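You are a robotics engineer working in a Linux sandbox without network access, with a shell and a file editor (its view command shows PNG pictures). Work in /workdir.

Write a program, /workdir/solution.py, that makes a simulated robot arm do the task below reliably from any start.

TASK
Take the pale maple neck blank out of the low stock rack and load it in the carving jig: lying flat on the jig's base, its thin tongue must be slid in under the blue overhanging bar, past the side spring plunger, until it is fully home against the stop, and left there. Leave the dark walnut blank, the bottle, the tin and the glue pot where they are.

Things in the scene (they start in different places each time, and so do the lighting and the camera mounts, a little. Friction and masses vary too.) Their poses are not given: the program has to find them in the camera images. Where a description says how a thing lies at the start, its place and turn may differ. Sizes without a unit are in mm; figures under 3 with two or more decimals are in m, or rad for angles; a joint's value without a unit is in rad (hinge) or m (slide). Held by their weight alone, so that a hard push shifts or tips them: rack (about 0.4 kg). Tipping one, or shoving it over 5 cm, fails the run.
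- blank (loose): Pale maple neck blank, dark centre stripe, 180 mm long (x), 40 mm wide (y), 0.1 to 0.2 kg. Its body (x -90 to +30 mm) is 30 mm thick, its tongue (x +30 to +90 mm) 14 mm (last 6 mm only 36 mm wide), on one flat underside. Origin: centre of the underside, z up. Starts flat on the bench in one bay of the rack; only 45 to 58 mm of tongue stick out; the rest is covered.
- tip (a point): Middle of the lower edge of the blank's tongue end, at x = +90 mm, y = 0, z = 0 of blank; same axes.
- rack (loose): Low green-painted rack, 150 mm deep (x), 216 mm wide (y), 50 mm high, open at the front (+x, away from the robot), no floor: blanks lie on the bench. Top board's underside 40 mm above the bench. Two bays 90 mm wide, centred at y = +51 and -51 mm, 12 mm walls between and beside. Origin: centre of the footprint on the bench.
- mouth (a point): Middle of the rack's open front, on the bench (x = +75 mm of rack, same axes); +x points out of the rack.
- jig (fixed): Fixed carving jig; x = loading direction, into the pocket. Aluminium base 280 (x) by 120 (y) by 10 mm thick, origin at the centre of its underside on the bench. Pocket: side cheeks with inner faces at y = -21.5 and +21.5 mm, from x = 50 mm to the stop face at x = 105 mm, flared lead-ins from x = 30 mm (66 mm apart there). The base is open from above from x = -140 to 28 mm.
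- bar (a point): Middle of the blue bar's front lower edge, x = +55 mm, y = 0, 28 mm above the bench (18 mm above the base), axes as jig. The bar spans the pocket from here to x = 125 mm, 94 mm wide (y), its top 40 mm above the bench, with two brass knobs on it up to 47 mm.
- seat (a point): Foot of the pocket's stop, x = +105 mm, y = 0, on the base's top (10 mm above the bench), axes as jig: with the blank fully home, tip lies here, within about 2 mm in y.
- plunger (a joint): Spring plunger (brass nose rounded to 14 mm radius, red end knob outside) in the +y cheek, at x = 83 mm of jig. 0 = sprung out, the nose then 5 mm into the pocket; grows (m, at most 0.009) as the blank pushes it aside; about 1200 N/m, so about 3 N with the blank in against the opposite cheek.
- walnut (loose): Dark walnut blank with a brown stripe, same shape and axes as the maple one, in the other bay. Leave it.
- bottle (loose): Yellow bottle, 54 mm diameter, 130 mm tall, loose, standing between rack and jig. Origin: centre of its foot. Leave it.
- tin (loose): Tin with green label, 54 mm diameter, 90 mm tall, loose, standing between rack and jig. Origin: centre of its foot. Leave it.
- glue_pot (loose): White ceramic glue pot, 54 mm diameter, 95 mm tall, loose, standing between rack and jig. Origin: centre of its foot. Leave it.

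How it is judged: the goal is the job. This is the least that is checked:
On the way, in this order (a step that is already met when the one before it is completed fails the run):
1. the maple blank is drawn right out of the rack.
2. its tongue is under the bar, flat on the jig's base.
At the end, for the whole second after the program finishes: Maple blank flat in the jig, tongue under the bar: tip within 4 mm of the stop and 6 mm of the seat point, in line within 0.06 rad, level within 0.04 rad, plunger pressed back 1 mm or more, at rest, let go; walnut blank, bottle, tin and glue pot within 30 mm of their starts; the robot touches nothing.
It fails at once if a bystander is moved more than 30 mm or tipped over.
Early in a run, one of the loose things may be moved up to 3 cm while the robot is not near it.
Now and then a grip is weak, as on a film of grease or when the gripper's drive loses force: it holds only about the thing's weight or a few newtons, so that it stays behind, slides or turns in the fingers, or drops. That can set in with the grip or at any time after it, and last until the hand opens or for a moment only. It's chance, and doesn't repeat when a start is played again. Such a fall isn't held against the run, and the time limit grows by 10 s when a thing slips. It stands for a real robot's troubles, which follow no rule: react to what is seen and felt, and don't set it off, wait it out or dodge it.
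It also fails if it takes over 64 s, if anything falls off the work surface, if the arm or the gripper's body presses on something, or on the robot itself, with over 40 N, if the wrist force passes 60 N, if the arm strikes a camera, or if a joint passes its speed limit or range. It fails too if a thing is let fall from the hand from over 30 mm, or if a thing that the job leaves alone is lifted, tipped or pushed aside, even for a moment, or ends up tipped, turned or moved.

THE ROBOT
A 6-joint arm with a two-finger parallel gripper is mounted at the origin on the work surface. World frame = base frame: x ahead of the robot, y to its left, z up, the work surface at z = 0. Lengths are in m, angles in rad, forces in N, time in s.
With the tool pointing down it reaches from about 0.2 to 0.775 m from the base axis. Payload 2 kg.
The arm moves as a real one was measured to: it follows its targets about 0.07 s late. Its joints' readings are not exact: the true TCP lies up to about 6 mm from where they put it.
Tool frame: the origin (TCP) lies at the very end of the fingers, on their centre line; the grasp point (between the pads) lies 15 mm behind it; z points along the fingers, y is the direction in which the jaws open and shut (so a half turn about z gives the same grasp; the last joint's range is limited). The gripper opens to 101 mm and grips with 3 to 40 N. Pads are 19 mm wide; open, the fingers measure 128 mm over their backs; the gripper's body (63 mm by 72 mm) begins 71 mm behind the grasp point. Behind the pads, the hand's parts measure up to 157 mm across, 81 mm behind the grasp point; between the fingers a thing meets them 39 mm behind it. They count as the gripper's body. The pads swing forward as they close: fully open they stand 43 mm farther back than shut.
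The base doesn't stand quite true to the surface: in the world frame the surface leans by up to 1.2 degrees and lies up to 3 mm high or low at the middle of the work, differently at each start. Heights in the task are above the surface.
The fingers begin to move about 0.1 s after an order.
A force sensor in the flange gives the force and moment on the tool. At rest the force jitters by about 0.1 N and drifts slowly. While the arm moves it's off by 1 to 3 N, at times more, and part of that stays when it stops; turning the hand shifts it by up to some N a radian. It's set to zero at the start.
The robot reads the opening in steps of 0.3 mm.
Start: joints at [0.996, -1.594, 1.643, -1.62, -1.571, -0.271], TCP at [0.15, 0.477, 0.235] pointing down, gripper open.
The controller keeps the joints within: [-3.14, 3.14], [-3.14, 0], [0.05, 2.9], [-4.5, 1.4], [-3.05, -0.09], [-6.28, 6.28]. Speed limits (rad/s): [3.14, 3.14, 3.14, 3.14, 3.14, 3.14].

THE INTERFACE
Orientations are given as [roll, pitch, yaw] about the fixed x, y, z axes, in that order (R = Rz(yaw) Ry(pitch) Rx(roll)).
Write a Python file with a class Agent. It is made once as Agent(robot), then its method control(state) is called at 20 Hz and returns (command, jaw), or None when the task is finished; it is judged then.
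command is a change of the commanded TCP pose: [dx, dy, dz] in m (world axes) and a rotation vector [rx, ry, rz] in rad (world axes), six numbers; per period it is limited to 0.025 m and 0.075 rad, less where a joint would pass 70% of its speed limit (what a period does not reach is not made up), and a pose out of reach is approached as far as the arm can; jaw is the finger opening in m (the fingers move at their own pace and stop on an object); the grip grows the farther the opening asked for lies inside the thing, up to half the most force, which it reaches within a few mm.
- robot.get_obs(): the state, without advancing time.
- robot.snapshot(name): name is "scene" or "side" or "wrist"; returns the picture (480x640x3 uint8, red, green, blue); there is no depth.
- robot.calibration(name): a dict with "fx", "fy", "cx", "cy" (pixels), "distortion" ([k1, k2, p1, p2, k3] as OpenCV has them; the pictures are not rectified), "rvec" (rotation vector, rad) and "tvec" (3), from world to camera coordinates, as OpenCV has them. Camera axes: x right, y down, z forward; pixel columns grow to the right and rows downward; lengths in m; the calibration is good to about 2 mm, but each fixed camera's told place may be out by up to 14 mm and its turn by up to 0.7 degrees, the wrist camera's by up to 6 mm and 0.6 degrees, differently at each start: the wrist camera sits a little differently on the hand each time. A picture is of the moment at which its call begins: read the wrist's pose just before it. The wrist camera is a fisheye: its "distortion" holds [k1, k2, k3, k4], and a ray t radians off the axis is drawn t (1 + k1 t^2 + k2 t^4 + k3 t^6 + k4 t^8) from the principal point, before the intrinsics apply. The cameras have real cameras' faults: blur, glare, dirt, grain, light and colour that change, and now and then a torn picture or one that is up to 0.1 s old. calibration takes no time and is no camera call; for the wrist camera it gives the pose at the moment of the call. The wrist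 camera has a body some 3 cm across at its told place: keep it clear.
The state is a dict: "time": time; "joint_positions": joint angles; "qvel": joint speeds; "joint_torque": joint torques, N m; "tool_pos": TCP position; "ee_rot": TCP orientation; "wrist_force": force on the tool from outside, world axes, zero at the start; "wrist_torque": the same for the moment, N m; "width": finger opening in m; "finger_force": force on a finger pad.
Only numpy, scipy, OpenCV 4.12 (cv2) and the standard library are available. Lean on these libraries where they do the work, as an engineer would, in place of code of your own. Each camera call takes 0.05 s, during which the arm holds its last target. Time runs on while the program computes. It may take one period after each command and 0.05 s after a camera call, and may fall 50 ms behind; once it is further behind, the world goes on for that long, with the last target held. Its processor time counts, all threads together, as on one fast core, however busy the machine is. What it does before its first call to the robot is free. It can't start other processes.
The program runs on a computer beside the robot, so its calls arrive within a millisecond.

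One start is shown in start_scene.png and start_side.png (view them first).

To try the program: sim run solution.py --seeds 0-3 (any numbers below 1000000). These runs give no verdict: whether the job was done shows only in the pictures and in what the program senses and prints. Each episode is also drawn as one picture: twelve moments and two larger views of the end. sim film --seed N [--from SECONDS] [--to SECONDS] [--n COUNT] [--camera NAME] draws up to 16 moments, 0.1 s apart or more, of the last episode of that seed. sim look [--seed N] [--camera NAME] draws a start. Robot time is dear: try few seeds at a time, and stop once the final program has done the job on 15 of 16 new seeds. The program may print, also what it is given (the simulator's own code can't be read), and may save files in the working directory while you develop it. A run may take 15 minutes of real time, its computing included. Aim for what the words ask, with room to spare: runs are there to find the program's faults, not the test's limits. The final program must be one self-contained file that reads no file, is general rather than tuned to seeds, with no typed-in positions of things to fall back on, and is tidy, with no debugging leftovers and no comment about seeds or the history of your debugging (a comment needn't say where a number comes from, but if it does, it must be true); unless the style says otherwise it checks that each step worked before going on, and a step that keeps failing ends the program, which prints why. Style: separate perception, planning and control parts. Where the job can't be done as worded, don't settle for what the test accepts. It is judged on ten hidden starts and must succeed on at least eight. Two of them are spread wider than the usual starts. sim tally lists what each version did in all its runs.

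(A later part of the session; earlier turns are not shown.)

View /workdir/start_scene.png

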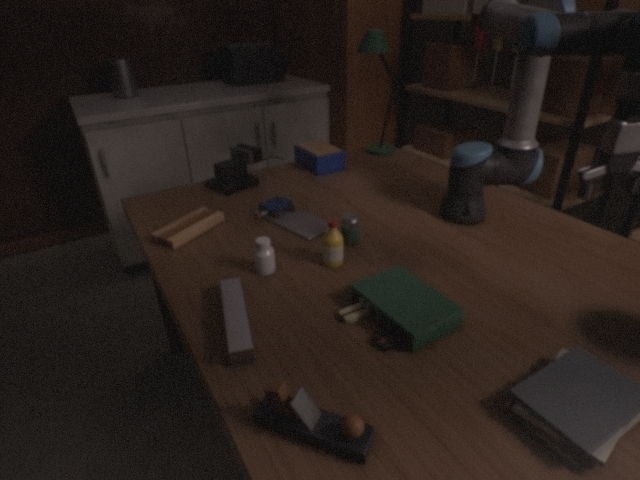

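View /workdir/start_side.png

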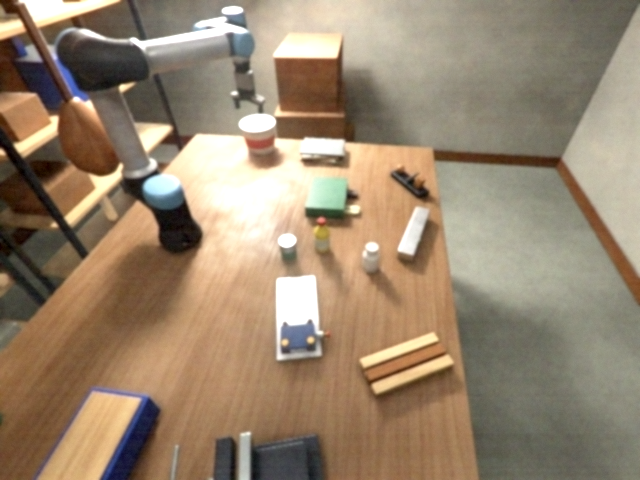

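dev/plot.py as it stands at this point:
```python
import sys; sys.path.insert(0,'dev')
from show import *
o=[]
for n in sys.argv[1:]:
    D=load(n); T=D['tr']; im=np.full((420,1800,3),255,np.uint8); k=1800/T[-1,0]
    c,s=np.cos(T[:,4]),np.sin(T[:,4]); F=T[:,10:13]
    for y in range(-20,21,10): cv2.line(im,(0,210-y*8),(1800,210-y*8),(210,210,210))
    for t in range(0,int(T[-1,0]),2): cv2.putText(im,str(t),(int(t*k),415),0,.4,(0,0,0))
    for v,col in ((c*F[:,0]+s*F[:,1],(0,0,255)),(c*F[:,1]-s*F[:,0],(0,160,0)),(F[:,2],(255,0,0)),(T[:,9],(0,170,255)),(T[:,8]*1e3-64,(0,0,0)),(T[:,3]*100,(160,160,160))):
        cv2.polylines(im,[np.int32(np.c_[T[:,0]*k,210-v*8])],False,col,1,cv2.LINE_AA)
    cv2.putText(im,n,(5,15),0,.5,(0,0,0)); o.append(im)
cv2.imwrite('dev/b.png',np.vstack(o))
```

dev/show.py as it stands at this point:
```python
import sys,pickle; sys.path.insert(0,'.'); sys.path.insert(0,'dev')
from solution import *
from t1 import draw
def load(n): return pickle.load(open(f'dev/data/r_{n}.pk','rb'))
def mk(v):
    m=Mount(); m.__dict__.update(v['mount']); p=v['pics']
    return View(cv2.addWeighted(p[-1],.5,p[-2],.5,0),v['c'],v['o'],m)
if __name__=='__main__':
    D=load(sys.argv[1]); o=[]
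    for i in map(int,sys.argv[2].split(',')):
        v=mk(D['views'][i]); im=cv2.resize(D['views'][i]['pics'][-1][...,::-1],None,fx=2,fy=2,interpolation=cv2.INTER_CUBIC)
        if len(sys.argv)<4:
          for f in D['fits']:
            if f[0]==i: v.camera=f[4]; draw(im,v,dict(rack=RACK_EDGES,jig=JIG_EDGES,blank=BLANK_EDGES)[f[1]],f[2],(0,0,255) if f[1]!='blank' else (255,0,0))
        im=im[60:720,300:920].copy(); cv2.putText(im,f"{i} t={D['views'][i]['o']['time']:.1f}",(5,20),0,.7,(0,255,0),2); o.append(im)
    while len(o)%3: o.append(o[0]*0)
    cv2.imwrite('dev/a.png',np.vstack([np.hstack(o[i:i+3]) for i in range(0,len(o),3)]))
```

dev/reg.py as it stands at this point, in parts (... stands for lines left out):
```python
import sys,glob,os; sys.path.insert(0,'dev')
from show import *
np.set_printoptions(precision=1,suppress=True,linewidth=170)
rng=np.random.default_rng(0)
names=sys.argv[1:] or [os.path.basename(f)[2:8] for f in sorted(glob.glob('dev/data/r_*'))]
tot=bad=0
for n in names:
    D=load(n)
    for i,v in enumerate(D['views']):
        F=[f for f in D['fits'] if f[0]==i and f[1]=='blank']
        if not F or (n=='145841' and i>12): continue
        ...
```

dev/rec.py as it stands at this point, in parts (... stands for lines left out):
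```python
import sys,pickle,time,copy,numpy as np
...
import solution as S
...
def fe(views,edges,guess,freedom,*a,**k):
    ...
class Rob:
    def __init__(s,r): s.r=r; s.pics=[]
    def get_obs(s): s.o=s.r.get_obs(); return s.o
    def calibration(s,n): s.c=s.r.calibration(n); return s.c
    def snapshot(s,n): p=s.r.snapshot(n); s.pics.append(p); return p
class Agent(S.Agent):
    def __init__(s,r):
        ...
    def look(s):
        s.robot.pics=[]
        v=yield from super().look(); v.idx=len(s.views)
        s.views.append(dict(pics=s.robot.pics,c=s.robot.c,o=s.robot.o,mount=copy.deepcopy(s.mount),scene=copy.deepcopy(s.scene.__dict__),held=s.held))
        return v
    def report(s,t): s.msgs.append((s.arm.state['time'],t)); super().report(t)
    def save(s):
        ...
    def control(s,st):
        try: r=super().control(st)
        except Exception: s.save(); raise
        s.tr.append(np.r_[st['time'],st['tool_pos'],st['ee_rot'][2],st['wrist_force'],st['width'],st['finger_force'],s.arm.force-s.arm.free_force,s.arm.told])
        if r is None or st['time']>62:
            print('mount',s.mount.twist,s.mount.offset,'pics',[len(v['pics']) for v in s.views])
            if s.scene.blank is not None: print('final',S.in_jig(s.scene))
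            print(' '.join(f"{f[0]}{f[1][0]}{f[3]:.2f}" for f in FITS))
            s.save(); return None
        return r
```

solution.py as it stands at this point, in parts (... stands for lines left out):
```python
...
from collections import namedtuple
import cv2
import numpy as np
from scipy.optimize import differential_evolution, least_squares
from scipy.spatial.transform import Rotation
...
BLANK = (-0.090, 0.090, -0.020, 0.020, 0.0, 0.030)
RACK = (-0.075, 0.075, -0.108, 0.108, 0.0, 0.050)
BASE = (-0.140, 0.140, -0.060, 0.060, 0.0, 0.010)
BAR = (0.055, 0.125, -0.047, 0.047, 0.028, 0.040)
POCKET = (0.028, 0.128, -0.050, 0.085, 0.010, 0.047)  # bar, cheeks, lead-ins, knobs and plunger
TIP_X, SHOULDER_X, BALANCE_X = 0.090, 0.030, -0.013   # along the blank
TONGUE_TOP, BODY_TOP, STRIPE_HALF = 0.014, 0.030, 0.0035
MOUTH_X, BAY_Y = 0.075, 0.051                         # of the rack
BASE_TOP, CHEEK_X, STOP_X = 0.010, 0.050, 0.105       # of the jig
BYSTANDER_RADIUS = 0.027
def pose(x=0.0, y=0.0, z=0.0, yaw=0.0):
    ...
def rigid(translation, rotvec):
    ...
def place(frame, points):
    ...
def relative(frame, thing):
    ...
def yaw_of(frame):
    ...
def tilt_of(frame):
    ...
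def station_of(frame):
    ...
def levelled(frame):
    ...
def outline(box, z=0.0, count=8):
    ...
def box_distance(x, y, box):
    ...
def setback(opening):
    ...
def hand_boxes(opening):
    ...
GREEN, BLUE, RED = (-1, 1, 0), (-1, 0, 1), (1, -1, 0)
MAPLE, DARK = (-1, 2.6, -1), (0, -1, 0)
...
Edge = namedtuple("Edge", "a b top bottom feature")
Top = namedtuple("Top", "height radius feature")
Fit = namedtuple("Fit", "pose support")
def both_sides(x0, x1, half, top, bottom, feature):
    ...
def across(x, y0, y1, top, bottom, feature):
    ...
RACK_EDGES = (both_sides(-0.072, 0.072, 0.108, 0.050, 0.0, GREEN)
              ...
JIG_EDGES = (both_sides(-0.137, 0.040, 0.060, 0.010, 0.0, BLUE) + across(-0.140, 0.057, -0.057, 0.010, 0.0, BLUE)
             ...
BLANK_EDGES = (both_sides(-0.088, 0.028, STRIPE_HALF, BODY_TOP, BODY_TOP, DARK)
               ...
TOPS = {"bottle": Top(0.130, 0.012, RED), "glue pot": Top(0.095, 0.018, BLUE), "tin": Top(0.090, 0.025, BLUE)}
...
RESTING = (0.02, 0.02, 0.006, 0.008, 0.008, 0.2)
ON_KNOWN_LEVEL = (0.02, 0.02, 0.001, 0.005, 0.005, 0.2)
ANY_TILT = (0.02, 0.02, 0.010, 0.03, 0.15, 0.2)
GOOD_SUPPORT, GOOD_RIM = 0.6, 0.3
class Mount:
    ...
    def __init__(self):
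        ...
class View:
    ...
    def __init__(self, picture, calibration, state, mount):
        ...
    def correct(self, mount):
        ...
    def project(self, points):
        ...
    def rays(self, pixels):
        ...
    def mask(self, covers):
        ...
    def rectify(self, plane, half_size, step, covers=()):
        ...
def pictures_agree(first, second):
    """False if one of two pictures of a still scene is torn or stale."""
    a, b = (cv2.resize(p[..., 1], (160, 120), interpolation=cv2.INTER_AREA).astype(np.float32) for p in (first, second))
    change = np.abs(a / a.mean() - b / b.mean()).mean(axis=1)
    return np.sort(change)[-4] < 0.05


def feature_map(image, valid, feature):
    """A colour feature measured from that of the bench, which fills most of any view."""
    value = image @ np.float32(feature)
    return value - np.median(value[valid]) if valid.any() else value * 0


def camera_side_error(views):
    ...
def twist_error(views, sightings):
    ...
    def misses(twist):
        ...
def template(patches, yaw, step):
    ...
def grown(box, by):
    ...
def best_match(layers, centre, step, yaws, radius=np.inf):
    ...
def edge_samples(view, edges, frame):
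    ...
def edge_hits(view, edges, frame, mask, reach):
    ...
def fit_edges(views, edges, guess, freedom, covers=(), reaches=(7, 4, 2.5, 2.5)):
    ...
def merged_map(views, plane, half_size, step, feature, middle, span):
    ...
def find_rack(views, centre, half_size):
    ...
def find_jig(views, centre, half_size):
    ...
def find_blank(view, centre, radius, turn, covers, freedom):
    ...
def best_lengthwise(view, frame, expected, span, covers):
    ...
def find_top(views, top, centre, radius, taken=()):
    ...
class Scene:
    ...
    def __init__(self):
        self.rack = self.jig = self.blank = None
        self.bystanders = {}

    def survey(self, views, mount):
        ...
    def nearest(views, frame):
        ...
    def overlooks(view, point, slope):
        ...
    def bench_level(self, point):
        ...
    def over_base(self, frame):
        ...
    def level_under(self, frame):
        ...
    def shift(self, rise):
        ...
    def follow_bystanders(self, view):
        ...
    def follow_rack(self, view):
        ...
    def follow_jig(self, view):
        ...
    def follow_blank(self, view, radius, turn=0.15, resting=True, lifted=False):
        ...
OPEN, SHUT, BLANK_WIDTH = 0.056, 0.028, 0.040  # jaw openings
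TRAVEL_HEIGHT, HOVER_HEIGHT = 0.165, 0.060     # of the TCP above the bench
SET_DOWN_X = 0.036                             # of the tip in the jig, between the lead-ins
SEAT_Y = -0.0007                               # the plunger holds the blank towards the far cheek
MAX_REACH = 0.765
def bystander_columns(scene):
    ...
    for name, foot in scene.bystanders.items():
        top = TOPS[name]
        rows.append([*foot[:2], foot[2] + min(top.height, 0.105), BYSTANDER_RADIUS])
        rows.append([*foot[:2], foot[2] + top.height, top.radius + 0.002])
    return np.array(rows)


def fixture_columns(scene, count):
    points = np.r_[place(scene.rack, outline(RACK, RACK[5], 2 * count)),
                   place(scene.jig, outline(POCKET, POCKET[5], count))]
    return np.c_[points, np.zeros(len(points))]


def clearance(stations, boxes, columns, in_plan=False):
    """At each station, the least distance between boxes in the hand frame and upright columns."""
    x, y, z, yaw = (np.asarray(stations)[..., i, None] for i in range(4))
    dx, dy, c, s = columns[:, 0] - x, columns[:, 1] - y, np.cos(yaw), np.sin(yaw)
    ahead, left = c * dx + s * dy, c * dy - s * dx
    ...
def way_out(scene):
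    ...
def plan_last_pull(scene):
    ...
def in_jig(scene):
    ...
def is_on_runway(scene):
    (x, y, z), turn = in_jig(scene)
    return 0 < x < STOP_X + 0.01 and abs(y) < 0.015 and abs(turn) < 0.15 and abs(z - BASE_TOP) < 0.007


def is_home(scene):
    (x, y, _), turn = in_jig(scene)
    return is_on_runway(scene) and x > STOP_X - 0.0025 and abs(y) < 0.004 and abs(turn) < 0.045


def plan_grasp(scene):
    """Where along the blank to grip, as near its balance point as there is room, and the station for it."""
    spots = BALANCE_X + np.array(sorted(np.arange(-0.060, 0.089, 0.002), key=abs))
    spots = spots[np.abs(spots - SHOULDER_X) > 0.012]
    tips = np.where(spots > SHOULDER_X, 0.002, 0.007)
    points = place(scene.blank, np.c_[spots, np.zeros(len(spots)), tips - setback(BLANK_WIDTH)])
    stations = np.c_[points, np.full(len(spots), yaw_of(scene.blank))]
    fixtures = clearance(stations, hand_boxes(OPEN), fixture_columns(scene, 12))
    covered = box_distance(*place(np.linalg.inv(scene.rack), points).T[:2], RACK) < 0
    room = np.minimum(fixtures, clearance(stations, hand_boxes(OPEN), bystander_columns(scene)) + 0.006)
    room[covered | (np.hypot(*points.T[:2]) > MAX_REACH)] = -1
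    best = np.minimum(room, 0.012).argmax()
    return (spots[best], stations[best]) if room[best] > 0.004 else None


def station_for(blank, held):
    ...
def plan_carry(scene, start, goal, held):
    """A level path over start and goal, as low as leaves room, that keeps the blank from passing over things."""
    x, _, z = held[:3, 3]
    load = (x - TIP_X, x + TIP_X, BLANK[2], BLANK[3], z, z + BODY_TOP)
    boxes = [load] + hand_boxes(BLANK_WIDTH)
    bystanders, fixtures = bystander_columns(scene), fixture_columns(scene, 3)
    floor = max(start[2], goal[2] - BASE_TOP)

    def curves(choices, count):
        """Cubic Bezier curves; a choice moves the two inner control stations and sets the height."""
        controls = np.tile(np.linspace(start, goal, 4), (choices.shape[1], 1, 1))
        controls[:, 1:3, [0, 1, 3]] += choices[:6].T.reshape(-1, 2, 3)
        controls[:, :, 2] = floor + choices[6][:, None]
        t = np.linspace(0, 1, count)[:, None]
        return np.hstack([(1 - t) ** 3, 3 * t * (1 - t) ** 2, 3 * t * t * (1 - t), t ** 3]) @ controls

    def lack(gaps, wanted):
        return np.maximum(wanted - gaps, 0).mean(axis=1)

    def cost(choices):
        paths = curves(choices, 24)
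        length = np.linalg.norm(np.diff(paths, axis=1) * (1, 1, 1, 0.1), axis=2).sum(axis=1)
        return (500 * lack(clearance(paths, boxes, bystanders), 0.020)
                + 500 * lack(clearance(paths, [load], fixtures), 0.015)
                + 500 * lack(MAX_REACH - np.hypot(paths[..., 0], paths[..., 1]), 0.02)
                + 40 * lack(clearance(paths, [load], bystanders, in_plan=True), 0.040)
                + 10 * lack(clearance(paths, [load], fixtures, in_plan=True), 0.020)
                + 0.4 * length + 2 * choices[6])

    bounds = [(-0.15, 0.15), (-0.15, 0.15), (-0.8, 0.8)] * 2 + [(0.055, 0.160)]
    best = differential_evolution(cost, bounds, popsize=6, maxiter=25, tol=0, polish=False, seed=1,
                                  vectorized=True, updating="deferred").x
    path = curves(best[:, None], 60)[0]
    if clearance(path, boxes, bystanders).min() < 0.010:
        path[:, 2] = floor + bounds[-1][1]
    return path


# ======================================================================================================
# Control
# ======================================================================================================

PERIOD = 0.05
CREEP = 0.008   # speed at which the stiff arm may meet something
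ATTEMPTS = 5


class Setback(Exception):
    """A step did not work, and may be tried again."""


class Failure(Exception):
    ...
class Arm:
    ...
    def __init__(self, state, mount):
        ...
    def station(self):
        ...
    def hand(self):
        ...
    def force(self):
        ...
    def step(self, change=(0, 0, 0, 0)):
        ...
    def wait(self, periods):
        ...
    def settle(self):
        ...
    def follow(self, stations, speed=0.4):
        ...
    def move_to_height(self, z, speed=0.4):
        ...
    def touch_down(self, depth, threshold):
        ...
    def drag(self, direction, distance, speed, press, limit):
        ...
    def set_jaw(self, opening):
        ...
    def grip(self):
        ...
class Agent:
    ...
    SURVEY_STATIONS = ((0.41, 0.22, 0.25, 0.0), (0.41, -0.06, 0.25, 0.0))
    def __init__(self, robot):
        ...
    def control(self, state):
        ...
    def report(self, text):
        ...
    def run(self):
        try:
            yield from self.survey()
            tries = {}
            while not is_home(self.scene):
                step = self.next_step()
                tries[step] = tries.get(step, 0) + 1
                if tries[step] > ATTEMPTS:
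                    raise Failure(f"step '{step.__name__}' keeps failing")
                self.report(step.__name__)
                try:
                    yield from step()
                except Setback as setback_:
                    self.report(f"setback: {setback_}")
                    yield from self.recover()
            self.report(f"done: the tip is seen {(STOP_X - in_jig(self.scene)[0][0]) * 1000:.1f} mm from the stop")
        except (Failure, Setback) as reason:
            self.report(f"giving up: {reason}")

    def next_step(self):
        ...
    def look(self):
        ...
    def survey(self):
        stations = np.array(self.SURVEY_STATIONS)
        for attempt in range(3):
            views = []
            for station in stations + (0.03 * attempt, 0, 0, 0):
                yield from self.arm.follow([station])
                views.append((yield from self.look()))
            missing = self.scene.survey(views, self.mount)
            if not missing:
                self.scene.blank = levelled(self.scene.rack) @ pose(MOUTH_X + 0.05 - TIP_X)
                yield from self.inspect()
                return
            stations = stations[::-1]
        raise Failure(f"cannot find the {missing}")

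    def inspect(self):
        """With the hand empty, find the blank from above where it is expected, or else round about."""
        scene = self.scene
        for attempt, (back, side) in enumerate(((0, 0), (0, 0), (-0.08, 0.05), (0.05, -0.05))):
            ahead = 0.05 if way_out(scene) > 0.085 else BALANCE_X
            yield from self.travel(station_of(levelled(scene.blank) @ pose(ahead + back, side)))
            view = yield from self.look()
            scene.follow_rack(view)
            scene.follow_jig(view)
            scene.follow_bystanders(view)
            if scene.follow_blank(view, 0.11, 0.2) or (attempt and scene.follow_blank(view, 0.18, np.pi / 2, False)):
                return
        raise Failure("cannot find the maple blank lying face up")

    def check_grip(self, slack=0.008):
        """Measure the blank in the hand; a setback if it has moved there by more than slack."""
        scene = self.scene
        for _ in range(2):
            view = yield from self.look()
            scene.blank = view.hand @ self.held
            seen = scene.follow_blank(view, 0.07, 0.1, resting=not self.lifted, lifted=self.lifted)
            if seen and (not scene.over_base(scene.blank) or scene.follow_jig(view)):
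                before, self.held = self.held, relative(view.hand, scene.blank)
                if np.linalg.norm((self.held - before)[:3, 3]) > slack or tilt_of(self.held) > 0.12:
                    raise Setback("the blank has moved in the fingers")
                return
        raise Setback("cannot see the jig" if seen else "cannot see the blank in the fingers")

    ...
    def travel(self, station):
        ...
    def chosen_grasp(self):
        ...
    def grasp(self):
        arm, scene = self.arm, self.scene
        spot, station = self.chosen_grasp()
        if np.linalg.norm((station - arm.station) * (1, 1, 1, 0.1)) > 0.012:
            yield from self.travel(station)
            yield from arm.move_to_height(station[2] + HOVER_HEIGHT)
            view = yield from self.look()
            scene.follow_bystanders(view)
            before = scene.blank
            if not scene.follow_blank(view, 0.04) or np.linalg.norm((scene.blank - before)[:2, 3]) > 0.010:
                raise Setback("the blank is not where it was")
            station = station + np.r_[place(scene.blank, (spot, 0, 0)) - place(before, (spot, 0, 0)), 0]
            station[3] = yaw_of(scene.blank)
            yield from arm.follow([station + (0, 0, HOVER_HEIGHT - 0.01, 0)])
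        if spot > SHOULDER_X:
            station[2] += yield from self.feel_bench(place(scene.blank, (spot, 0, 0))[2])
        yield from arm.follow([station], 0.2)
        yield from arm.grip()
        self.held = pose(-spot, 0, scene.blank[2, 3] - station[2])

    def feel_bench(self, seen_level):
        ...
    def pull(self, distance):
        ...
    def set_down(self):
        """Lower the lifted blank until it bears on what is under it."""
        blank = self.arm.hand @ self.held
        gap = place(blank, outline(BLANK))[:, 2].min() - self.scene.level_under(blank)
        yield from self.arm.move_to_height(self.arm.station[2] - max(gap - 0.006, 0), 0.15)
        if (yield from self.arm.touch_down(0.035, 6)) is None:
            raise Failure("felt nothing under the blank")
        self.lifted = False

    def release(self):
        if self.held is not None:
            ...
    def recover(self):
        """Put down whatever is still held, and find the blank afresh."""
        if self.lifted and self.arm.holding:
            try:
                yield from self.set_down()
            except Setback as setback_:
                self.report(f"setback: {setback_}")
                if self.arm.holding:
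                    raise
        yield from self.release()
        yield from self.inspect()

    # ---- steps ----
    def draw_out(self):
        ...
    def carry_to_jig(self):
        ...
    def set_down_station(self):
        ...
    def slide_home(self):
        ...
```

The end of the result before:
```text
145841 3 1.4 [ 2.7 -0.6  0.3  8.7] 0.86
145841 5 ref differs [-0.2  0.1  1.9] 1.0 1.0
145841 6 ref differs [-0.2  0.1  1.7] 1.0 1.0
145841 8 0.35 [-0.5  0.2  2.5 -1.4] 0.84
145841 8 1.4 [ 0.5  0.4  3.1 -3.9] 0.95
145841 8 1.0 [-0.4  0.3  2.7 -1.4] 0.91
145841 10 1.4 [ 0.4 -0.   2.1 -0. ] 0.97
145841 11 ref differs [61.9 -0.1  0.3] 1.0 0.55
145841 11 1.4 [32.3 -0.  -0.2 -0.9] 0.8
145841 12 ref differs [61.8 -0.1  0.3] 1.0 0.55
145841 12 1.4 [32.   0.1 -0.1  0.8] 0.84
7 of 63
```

```bash
cd /workdir; sed -i 's/return 0 < x < STOP_X + 0.01 and abs(y)/return 0 < x < BASE[1] and abs(y)/; s/and x > STOP_X - 0.0025 and/and -0.0025 < x - STOP_X < 0.005 and/' solution.py; sim run dev/rec.py --seeds 2-7
```

```text
seed 2: ran (39.01 s, 1.01 s of it while the program computed)
  peaks (forces smoothed over 0.04 s; joint_speed as a share of its limit): {'wrist_N': 20.67, 'joint_speed': 0.35}
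  printed:
    REC 661756
      5.5 s  draw_out
     14.0 s  carry_to_jig
     17.9 s  setback: the blank has moved in the fingers
     19.9 s  carry_to_jig
     31.1 s  slide_home
     37.5 s  done: the tip is seen 0.9 mm from the stop
    mount -0.016978378071041248 [ 0.      0.0015 -0.0004] pics [2, 2, 2, 2, 2, 2, 2, 2, 2, 2, 2, 2, 2, 2, 2]
    final (array([ 0.1041, -0.0016,  0.0109]), np.float64(-0.003146926630835627))
    0r0.68 0j0.58 0r1.00 1r0.97 0j0.96 1j1.00 0r1.00 1j1.00 2r1.00 2b1.00 2b1.00 3b1.00 3b1.00 4r1.00 4j1.00 4b1.00 4b1.00 5b1.00 5b1.00 6b1.00 6b1.00 7r1.00 7b1.00 7b1.00 8b1.00 8b1.00 9b1.00 9b1.00 10b1.00 10b1.00 11b0.94 11b0.94 11j0.98 12j0.88 12b0.99 12b1.00 13b0.97 13b0.97 13j0.94 14j1.00 14b0.99 14b0.99
seed 3: ran (34.68 s, 0.83 s of it while the program computed)
  peaks (forces smoothed over 0.04 s; joint_speed as a share of its limit): {'wrist_N': 18.31, 'joint_speed': 0.3}
  printed:
    REC 282952
      5.4 s  draw_out
     14.1 s  carry_to_jig
     26.7 s  slide_home
     33.2 s  done: the tip is seen 0.6 mm from the stop
    mount -0.020025490152304024 [ 0.      0.0005 -0.0025] pics [2, 2, 2, 2, 2, 2, 2, 2, 2, 2, 2, 2]
    final (array([ 0.1044, -0.0016,  0.0101]), np.float64(0.0028749350401217144))
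    0r0.52 0j0.81 0r1.00 1r1.00 0j0.96 1j1.00 0r1.00 1j1.00 2r0.99 2b0.88 2b0.84 3b1.00 3b1.00 4r0.85 4b1.00 4b1.00 5b1.00 5b1.00 6b1.00 6b1.00 7b1.00 7b1.00 8b0.86 8b0.80 8j1.00 9j0.94 9b1.00 9b0.97 10b1.00 10b1.00 10j0.96 11j0.98 11b0.95 11b0.95
seed 4: ran (34.7 s, 0.85 s of it while the program computed)
  peaks (forces smoothed over 0.04 s; joint_speed as a share of its limit): {'wrist_N': 20.4, 'joint_speed': 0.3}
  printed:
    REC 404537
      5.7 s  draw_out
     13.7 s  carry_to_jig
     26.8 s  slide_home
     33.2 s  done: the tip is seen -0.2 mm from the stop
    mount -0.02585146679261411 [0.     0.0005 0.0036] pics [2, 2, 2, 2, 2, 2, 2, 2, 2, 2, 2, 2]
    final (array([ 0.1052, -0.0014,  0.0104]), np.float64(-0.0051546669406590685))
    0r0.66 0j0.60 0r1.00 1r0.93 0j1.00 1j1.00 0r1.00 1j1.00 2r1.00 2b0.98 2b0.98 3b1.00 3b1.00 4r1.00 4b1.00 4b1.00 5b1.00 5b1.00 6b1.00 6b1.00 7b1.00 7b1.00 8b0.97 8b0.97 8j0.94 9j0.97 9b1.00 9b1.00 10b0.99 10b0.99 10j0.98 11j1.00 11b1.00 11b1.00
seed 5: ran (35.33 s, 0.88 s of it while the program computed)
  peaks (forces smoothed over 0.04 s; joint_speed as a share of its limit): {'wrist_N': 16.93, 'joint_speed': 0.32}
  printed:
    REC 276111
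      5.9 s  draw_out
     14.1 s  carry_to_jig
     27.3 s  slide_home
     33.8 s  done: the tip is seen 0.4 mm from the stop
    mount -0.01602761414663953 [0.     0.0015 0.0027] pics [2, 2, 2, 2, 2, 2, 2, 2, 2, 2, 2, 2]
    final (array([ 0.1046, -0.0014,  0.0105]), np.float64(-0.005279071959982016))
    0r0.84 0j0.76 0r1.00 1r0.92 0j0.96 1j0.99 0r1.00 1j1.00 2r0.89 2b1.00 2b1.00 3b0.98 3b0.98 4r0.86 4b1.00 4b1.00 5b1.00 5b1.00 6b1.00 6b1.00 7b1.00 7b1.00 8b0.89 8b0.89 8j1.00 9j1.00 9b0.89 9b0.96 10b0.87 10b0.97 10j0.99 11j0.99 11b1.00 11b1.00
seed 6: stopped at 42.30 s: the program stopped with an error, or used up its computing time (42.3 s, 1.0 s of it while the program computed)
  peaks (forces smoothed over 0.04 s; joint_speed as a share of its limit): {'wrist_N': 16.26, 'joint_speed': 0.31}
  printed:
    Traceback (most recent call last):
      File "/workdir/dev/rec.py", line 36, in control
        s.save(); return None
        ~~~~~~^^
      File "/workdir/dev/rec.py", line 27, in save
        pickle.dump(dict(views=s.views,fits=FITS,tr=np.array(s.tr),msgs=s.msgs,scene=s.scene.__dict__),open(f'/workdir/dev/data/r_{s.name}.pk','wb'))
        ~~~~~~~~~~~^^^^^^^^^^^^^^^^^^^^^^^^^^^^^^^^^^^^^^^^^^^^^^^^^^^^^^^^^^^^^^^^^^^^^^^^^^^^^^^^^^^^^^^^^^^^^^^^^^^^^^^^^^^^^^^^^^^^^^^^^^^^^^^^^^
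    OSError: [Errno 27] File too large
    REC 092267
      5.9 s  draw_out
     15.3 s  carry_to_jig
     20.5 s  setback: the blank has moved in the fingers
     23.6 s  carry_to_jig
     35.4 s  slide_home
     42.0 s  done: the tip is seen -0.7 mm from the stop
    mount -0.02141430784135929 [ 0.      0.002  -0.0065] pics [5, 5, 5, 5, 5, 5, 5, 5, 5, 5, 5, 5, 5, 5, 5]
    final (array([ 0.1057, -0.0016,  0.0105]), np.float64(-0.007072591042127715))
    0r0.60 0j0.66 0r1.00 1r0.93 0j1.00 1j0.99 0r1.00 1j0.97 2r1.00 2b0.81 2b1.00 3b1.00 3b1.00 4r0.94 4b1.00 4b1.00 5b0.90 5b1.00 6b0.88 6b1.00 7b0.98 7b0.98 8r0.93 8b1.00 8b1.00 9b0.87 9b1.00 10b0.88 10b0.97 11b0.91 11b0.90 11j0.86 12j0.95 12b0.93 12b0.95 13b0.98 13b0.99 13j0.96 14j0.99 14b1.00 14b1.00
seed 7: ran (34.87 s, 0.92 s of it while the program computed)
  peaks (forces smoothed over 0.04 s; joint_speed as a share of its limit): {'wrist_N': 20.8, 'joint_speed': 0.3}
  printed:
    REC 045975
      5.5 s  draw_out
     14.2 s  carry_to_jig
     26.9 s  slide_home
     33.4 s  done: the tip is seen 0.7 mm from the stop
    mount -0.027683413901308313 [ 0.     -0.0013 -0.0023] pics [2, 2, 2, 2, 2, 2, 2, 2, 2, 2, 2, 2]
    final (array([ 0.1043, -0.0017,  0.0101]), np.float64(-0.002079726708373905))
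    0r0.70 0j0.59 0r0.99 1r1.00 0j0.93 1j1.00 0r0.97 1j1.00 2r1.00 2b1.00 2b1.00 3b1.00 3b1.00 4r1.00 4b1.00 4b1.00 5b1.00 5b1.00 6b1.00 6b1.00 7b1.00 7b1.00 8b0.93 8b0.90 8j1.00 9j0.95 9b0.99 9b0.99 10b1.00 10b1.00 10j0.95 11j1.00 11b0.97 11b0.97
seed 2 drawn, picture: /workdir/pics/film_12_2.png
seed 3 drawn, picture: /workdir/pics/film_12_3.png
seed 4 drawn, picture: /workdir/pics/film_12_4.png
seed 5 drawn, picture: /workdir/pics/film_12_5.png
seed 6 drawn, picture: /workdir/pics/film_12_6.png
seed 7 drawn, picture: /workdir/pics/film_12_7.png
6 run
```

```bash
cd /workdir; python3 dev/plot.py 661756 282952 404537; python3 - <<'E'
import sys,glob,os; sys.path.insert(0,'dev')
from show import *
import numpy as np
raw=open('dev/data/r_092267.pk','rb').read(); print(len(raw))
import re
n=480*640*3; tag=n.to_bytes(4,'little'); pics=[]
i=0
while len(pics)<10:
    j=raw.find(tag,i)
    if j<0: break
    off=j+(8 if raw[j-1]==0x96 else 4)
    pics.append(np.frombuffer(raw[off:off+n],np.uint8).reshape(480,640,3)); i=off+n
pickle.dump(pics,open('dev/s6.pk','wb')); os.remove('dev/data/r_092267.pk')
def ch(p,q):
    a,b=(cv2.resize(x[...,1],(160,120),interpolation=cv2.INTER_AREA).astype(np.float32) for x in (p,q)); c=np.abs(a/a.mean()-b/b.mean()).mean(1); return round(float(np.sort(c)[-4]),3),round(float(np.median(c)),3)
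print([ch(pics[k],pics[k+1]) for k in range(4)])
for f in sorted(glob.glob('dev/data/r_*')):
    D=pickle.load(open(f,'rb')); print(f,[ch(*v['pics'][:2]) for v in D['views']][:8])
t=load('320854')['views'][3]['pics']
d=lambda a,b:np.clip(128+3*(a.astype(int)-b),0,255).astype(np.uint8)
cv2.imwrite('dev/a.png',np.vstack([np.hstack([pics[0],pics[1],d(pics[0],pics[1])]),np.hstack([t[0],t[1],d(t[0],t[1])])])[...,::-1])
E
```

View /workdir/dev/a.png

View /workdir/dev/b.png

```text
67108864
[(0.084, 0.046), (0.104, 0.06), (0.081, 0.05), (0.105, 0.066)]
dev/data/r_045975.pk [(0.031, 0.015), (0.029, 0.015), (0.036, 0.02), (0.028, 0.015), (0.028, 0.016), (0.029, 0.016), (0.034, 0.022), (0.027, 0.017)]
dev/data/r_145841.pk [(0.01, 0.006), (0.008, 0.005), (0.011, 0.007), (0.007, 0.006), (0.01, 0.006), (0.008, 0.005), (0.008, 0.005), (0.007, 0.005)]
dev/data/r_276111.pk [(0.009, 0.008), (0.01, 0.008), (0.007, 0.005), (0.009, 0.008), (0.009, 0.008), (0.017, 0.009), (0.007, 0.004), (0.012, 0.009)]
dev/data/r_282952.pk [(0.006, 0.005), (0.004, 0.003), (0.007, 0.005), (0.006, 0.006), (0.006, 0.006), (0.01, 0.006), (0.006, 0.005), (0.006, 0.005)]
dev/data/r_320854.pk [(0.009, 0.007), (0.009, 0.008), (0.008, 0.006), (0.065, 0.021), (0.01, 0.008), (0.01, 0.009), (0.01, 0.008), (0.01, 0.008)]
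dev/data/r_404537.pk [(0.004, 0.002), (0.006, 0.005), (0.006, 0.005), (0.005, 0.004), (0.007, 0.005), (0.006, 0.004), (0.005, 0.004), (0.004, 0.002)]
dev/data/r_661756.pk [(0.002, 0.002), (0.002, 0.002), (0.003, 0.002), (0.003, 0.002), (0.004, 0.003), (0.005, 0.004), (0.004, 0.004), (0.003, 0.002)]
```

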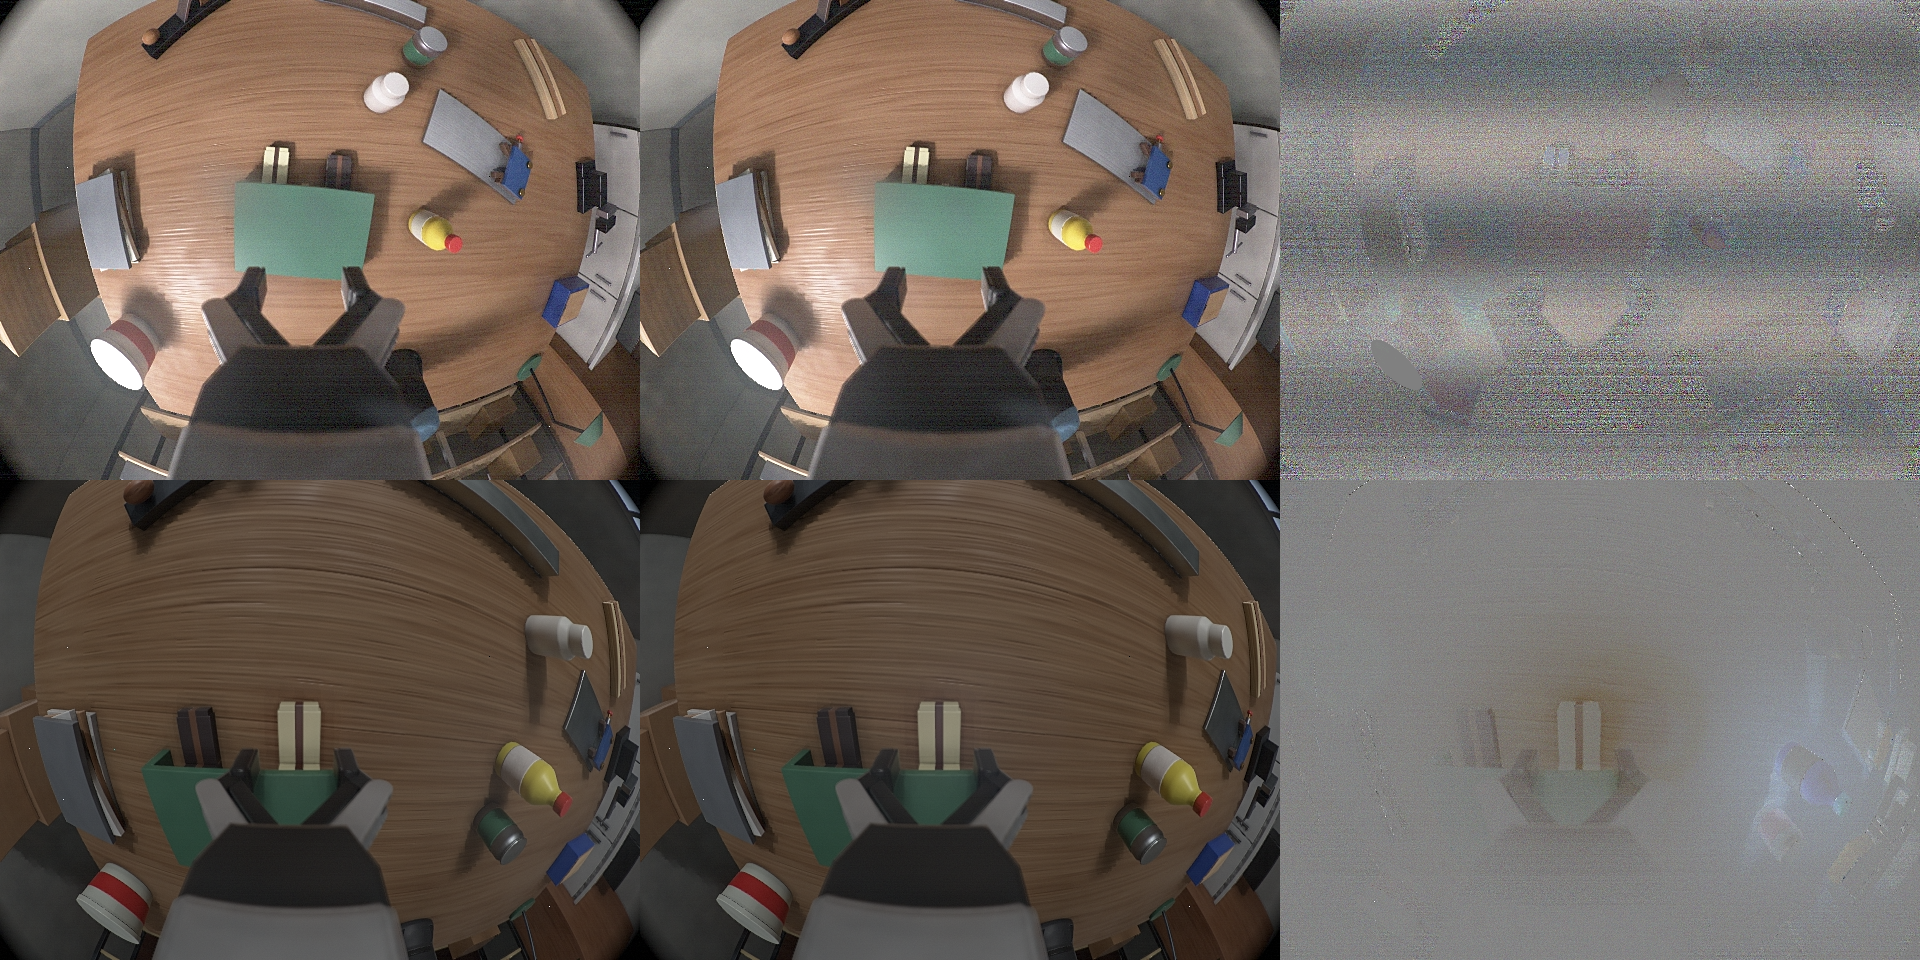

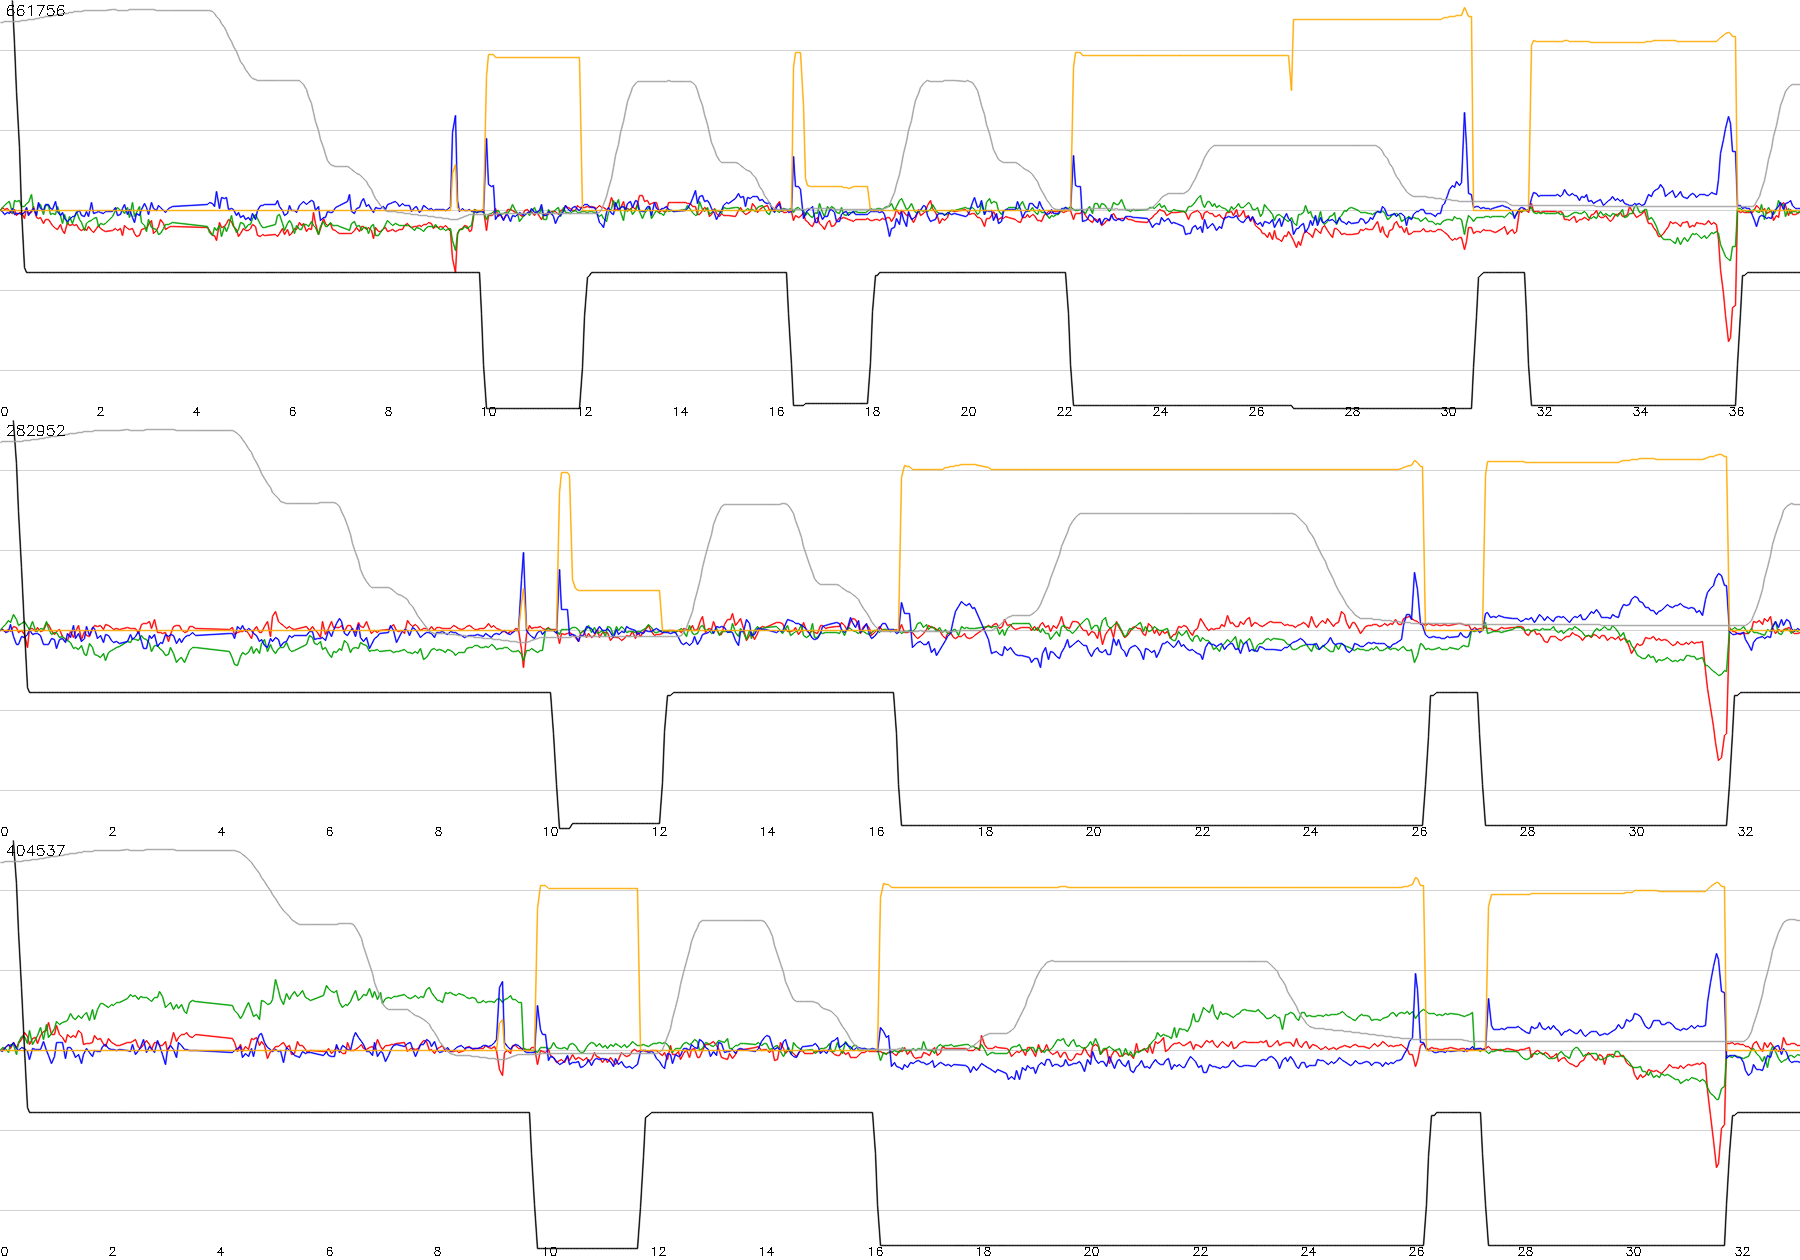

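```bash
cd /workdir; python3 - <<'E'
s=open('solution.py').read()
def rep(a,b):
    global s
    assert s.count(a)==1,a
    s=s.replace(a,b)
a=s.index('    a, b = (cv2.resize(p[..., 1]'); b=s.index('def feature_map')
s=s[:a]+'''    a, b = (np.diff(np.log(cv2.resize(p[..., 1], (80, 60), interpolation=cv2.INTER_AREA) + 16.0), axis=1)
            for p in (first, second))
    return np.max(np.abs(a - b).sum(axis=1) / (np.abs(a) + np.abs(b) + 0.01).sum(axis=1)) < 0.25


'''+s[b:]
rep('''        self.rack = self.jig = self.blank = None
''','''        self.rack = self.jig = self.blank = None
        self.walnut_y = 0.0  # of the walnut blank's bay in the rack
''')
rep('''def fixture_columns(scene, count):
    points = np.r_[place(scene.rack, outline(RACK, RACK[5], 2 * count)),
''','''def fixture_columns(scene, count):
    """The rims of the rack, of the room that the walnut's tongue may take, and of the pocket, as thin columns."""
    walnut = (MOUTH_X, MOUTH_X + 0.060, scene.walnut_y - 0.030, scene.walnut_y + 0.030)
    points = np.r_[place(scene.rack, outline(RACK, RACK[5], 2 * count)),
                   place(scene.rack, outline(walnut, TONGUE_TOP, count // 2)),
''')
rep('''                yield from self.inspect()
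                return
''','''                yield from self.inspect()
                self.scene.walnut_y = -np.copysign(BAY_Y, relative(self.scene.rack, self.scene.blank)[1, 3])
                return
''')
rep('''    stations = np.c_[points, np.full(len(spots), yaw_of(scene.blank))]
''','''    stations = np.c_[points, np.full(len(spots), yaw_of(scene.blank))]
    base = place(scene.jig, outline(BASE, BASE_TOP, 20))
    base = np.c_[base, np.zeros(len(base))]
    by_base = clearance(stations, hand_boxes(OPEN)[:1], base, in_plan=True) < 0.006
    lowest = base[:, 2].mean() + 0.003 - setback(BLANK_WIDTH)
    stations[by_base, 2] = np.maximum(stations[by_base, 2], lowest)
''')
rep('''    x, _, z = held[:3, 3]
    load = (x - TIP_X, x + TIP_X, BLANK[2], BLANK[3], z, z + BODY_TOP)
''','''    corners = place(held, outline(BLANK))
    load = np.c_[corners.min(axis=0), corners.max(axis=0)].ravel()
''')
rep("        self.held = pose(-spot, 0, scene.blank[2, 3] - station[2])\n",
    "        self.held = relative(arm.hand, scene.blank)\n")
rep('''                if np.linalg.norm((self.held - before)[:3, 3]) > slack or tilt_of(self.held) > 0.12:
''','''                if np.linalg.norm((self.held - before)[:3, 3]) > slack or tilt_of(self.held) > tilt_of(before) + 0.12:
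''')
rep('''            scene.blank = view.hand @ self.held
''','''            if not self.lifted and self.arm.state["finger_force"] < WEAK_GRIP:
                raise Setback("the grip is weak")
            scene.blank = view.hand @ self.held
''')
rep("ATTEMPTS = 5","WEAK_GRIP = 8.0\nATTEMPTS = 5")
rep('''        yield from self.arm.move_to_height(self.arm.station[2] - max(gap - 0.006, 0), 0.15)
        if (yield from self.arm.touch_down(0.035, 6)) is None:
''','''        try:
            yield from self.arm.move_to_height(self.arm.station[2] - max(gap - 0.006, 0), 0.15)
        except Setback:
            if not self.arm.holding:
                raise
        if (yield from self.arm.touch_down(0.045, 6)) is None:
''')
rep('''                self.report(f"setback: {setback_}")
                if self.arm.holding:
                    raise
        yield from self.release()
        yield from self.inspect()
''','''                self.report(f"setback: {setback_}")
        fallen = self.lifted
        yield from self.release()
        yield from self.inspect(fallen)
''')
rep("def inspect(self):","def inspect(self, fallen=False):")
rep('''            if scene.follow_blank(view, 0.11, 0.2) or (attempt and scene.follow_blank(view, 0.18, np.pi / 2, False)):
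                return
''','''            if not fallen and scene.follow_blank(view, 0.11, 0.2):
                return
            if (fallen or attempt) and scene.follow_blank(view, 0.16, 1.4, resting=False):
                return
''')
open('solution.py','w').write(s)
s=open('dev/rec.py').read()
rep("pics=s.robot.pics,","pics=s.robot.pics[-2:] if len(s.views)<22 else [],npics=len(s.robot.pics),")
rep("[len(v['pics']) for v in s.views]","[v['npics'] for v in s.views]")
open('dev/rec.py','w').write(s)
E
cat > dev/pl.py <<'E'
import sys,glob,os,time; sys.path.insert(0,'dev')
from show import *
np.set_printoptions(precision=3,suppress=True,linewidth=170)
o=[]
for f in sorted(glob.glob('dev/data/r_*'))[-15:]:
    D=pickle.load(open(f,'rb'))
    vs=[v for v in D['views'] if v['held'] is not None and v['o']['tool_pos'][2]<.01]
    vs=[v for v in vs if v['o']['tool_pos'][1]>-0.0 and abs(v['o']['ee_rot'][2])<.7]
    if not vs: continue
    v=vs[-1]; sc=Scene(); sc.__dict__.update(v['scene']); held=v['held']; st=np.r_[v['o']['tool_pos'],v['o']['ee_rot'][2]+v['mount']['twist']]
    sc.walnut_y=-np.copysign(BAY_Y,relative(sc.rack,sc.blank)[1,3])
    g=station_for(sc.jig@pose(SET_DOWN_X-TIP_X,0,BASE_TOP),held)
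    t=time.process_time();p=plan_carry(sc,st,g,held);t=time.process_time()-t; bx=[(-.077,.103,-.02,.02,0,.03)]
    print(f[11:17],round(t,2),'h',round(p[0,2]-st[2],3),'clear',clearance(p,bx+hand_boxes(.04),bystander_columns(sc)).min().round(3),clearance(p,bx,bystander_columns(sc),True).min().round(3),clearance(p,bx,fixture_columns(sc,12)).min().round(3),clearance(p,bx,fixture_columns(sc,12),True).min().round(3))
    im=np.full((560,360,3),255,np.uint8); px=lambda P:np.int32(np.c_[(P[:,0]-.3)*650,(.46-P[:,1])*650])
    for T,b in ((sc.rack,RACK),(sc.jig,BASE),(sc.jig,POCKET)): cv2.polylines(im,[px(place(T,outline(b)))],True,(0,120,0))
    for k,b in sc.bystanders.items(): cv2.circle(im,tuple(px(b[None])[0]),17,(0,0,255) if k=='bottle' else (0,0,0))
    for q in list(p[::8])+[p[-1]]: cv2.polylines(im,[px(place(pose(*q),outline(bx[0])))],True,(255,100,0))
    cv2.putText(im,f[11:17],(5,15),0,.5,(0,0,0)); o.append(im)
while len(o)%5:o.append(o[0]*0)
cv2.imwrite('dev/a.png',np.vstack([np.hstack(o[i:i+5]) for i in range(0,len(o),5)]))
def m(first,second):
    a, b = (np.diff(np.log(cv2.resize(p[..., 1], (80, 60), interpolation=cv2.INTER_AREA) + 16.0), axis=1) for p in (first, second))
    return np.max(np.abs(a - b).sum(axis=1) / (np.abs(a) + np.abs(b) + 0.01).sum(axis=1)).round(2)
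P=pickle.load(open('dev/s6.pk','rb')); q=P[1].copy(); q[200:]=np.roll(q[200:],6,1)
print([m(P[k],P[k+1]) for k in range(4)],m(P[0],q),[m(*v['pics'][:2]) for v in load('320854')['views']])
E
OMP_NUM_THREADS=1 python3 dev/pl.py
```

View /workdir/dev/a.png

```text
045975 0.23 h 0.146 clear 0.022 -0.045 0.1 -0.008
145841 0.25 h 0.055 clear 0.021 0.021 0.016 -0.007
276111 0.26 h 0.143 clear 0.024 -0.023 0.097 -0.008
282952 0.19 h 0.155 clear 0.033 -0.045 0.111 -0.012
320854 0.19 h 0.095 clear 0.023 0.03 0.047 -0.008
404537 0.17 h 0.108 clear 0.021 -0.042 0.062 -0.018
661756 0.18 h 0.075 clear 0.022 0.038 0.029 -0.008
[np.float64(0.12), np.float64(0.13), np.float64(0.11), np.float64(0.11)] 0.63 [np.float64(0.08), np.float64(0.08), np.float64(0.07), np.float64(0.12), np.float64(0.1), np.float64(0.09), np.float64(0.07), np.float64(0.06), np.float64(0.07), np.float64(0.05), np.float64(0.06), np.float64(0.07)]
```

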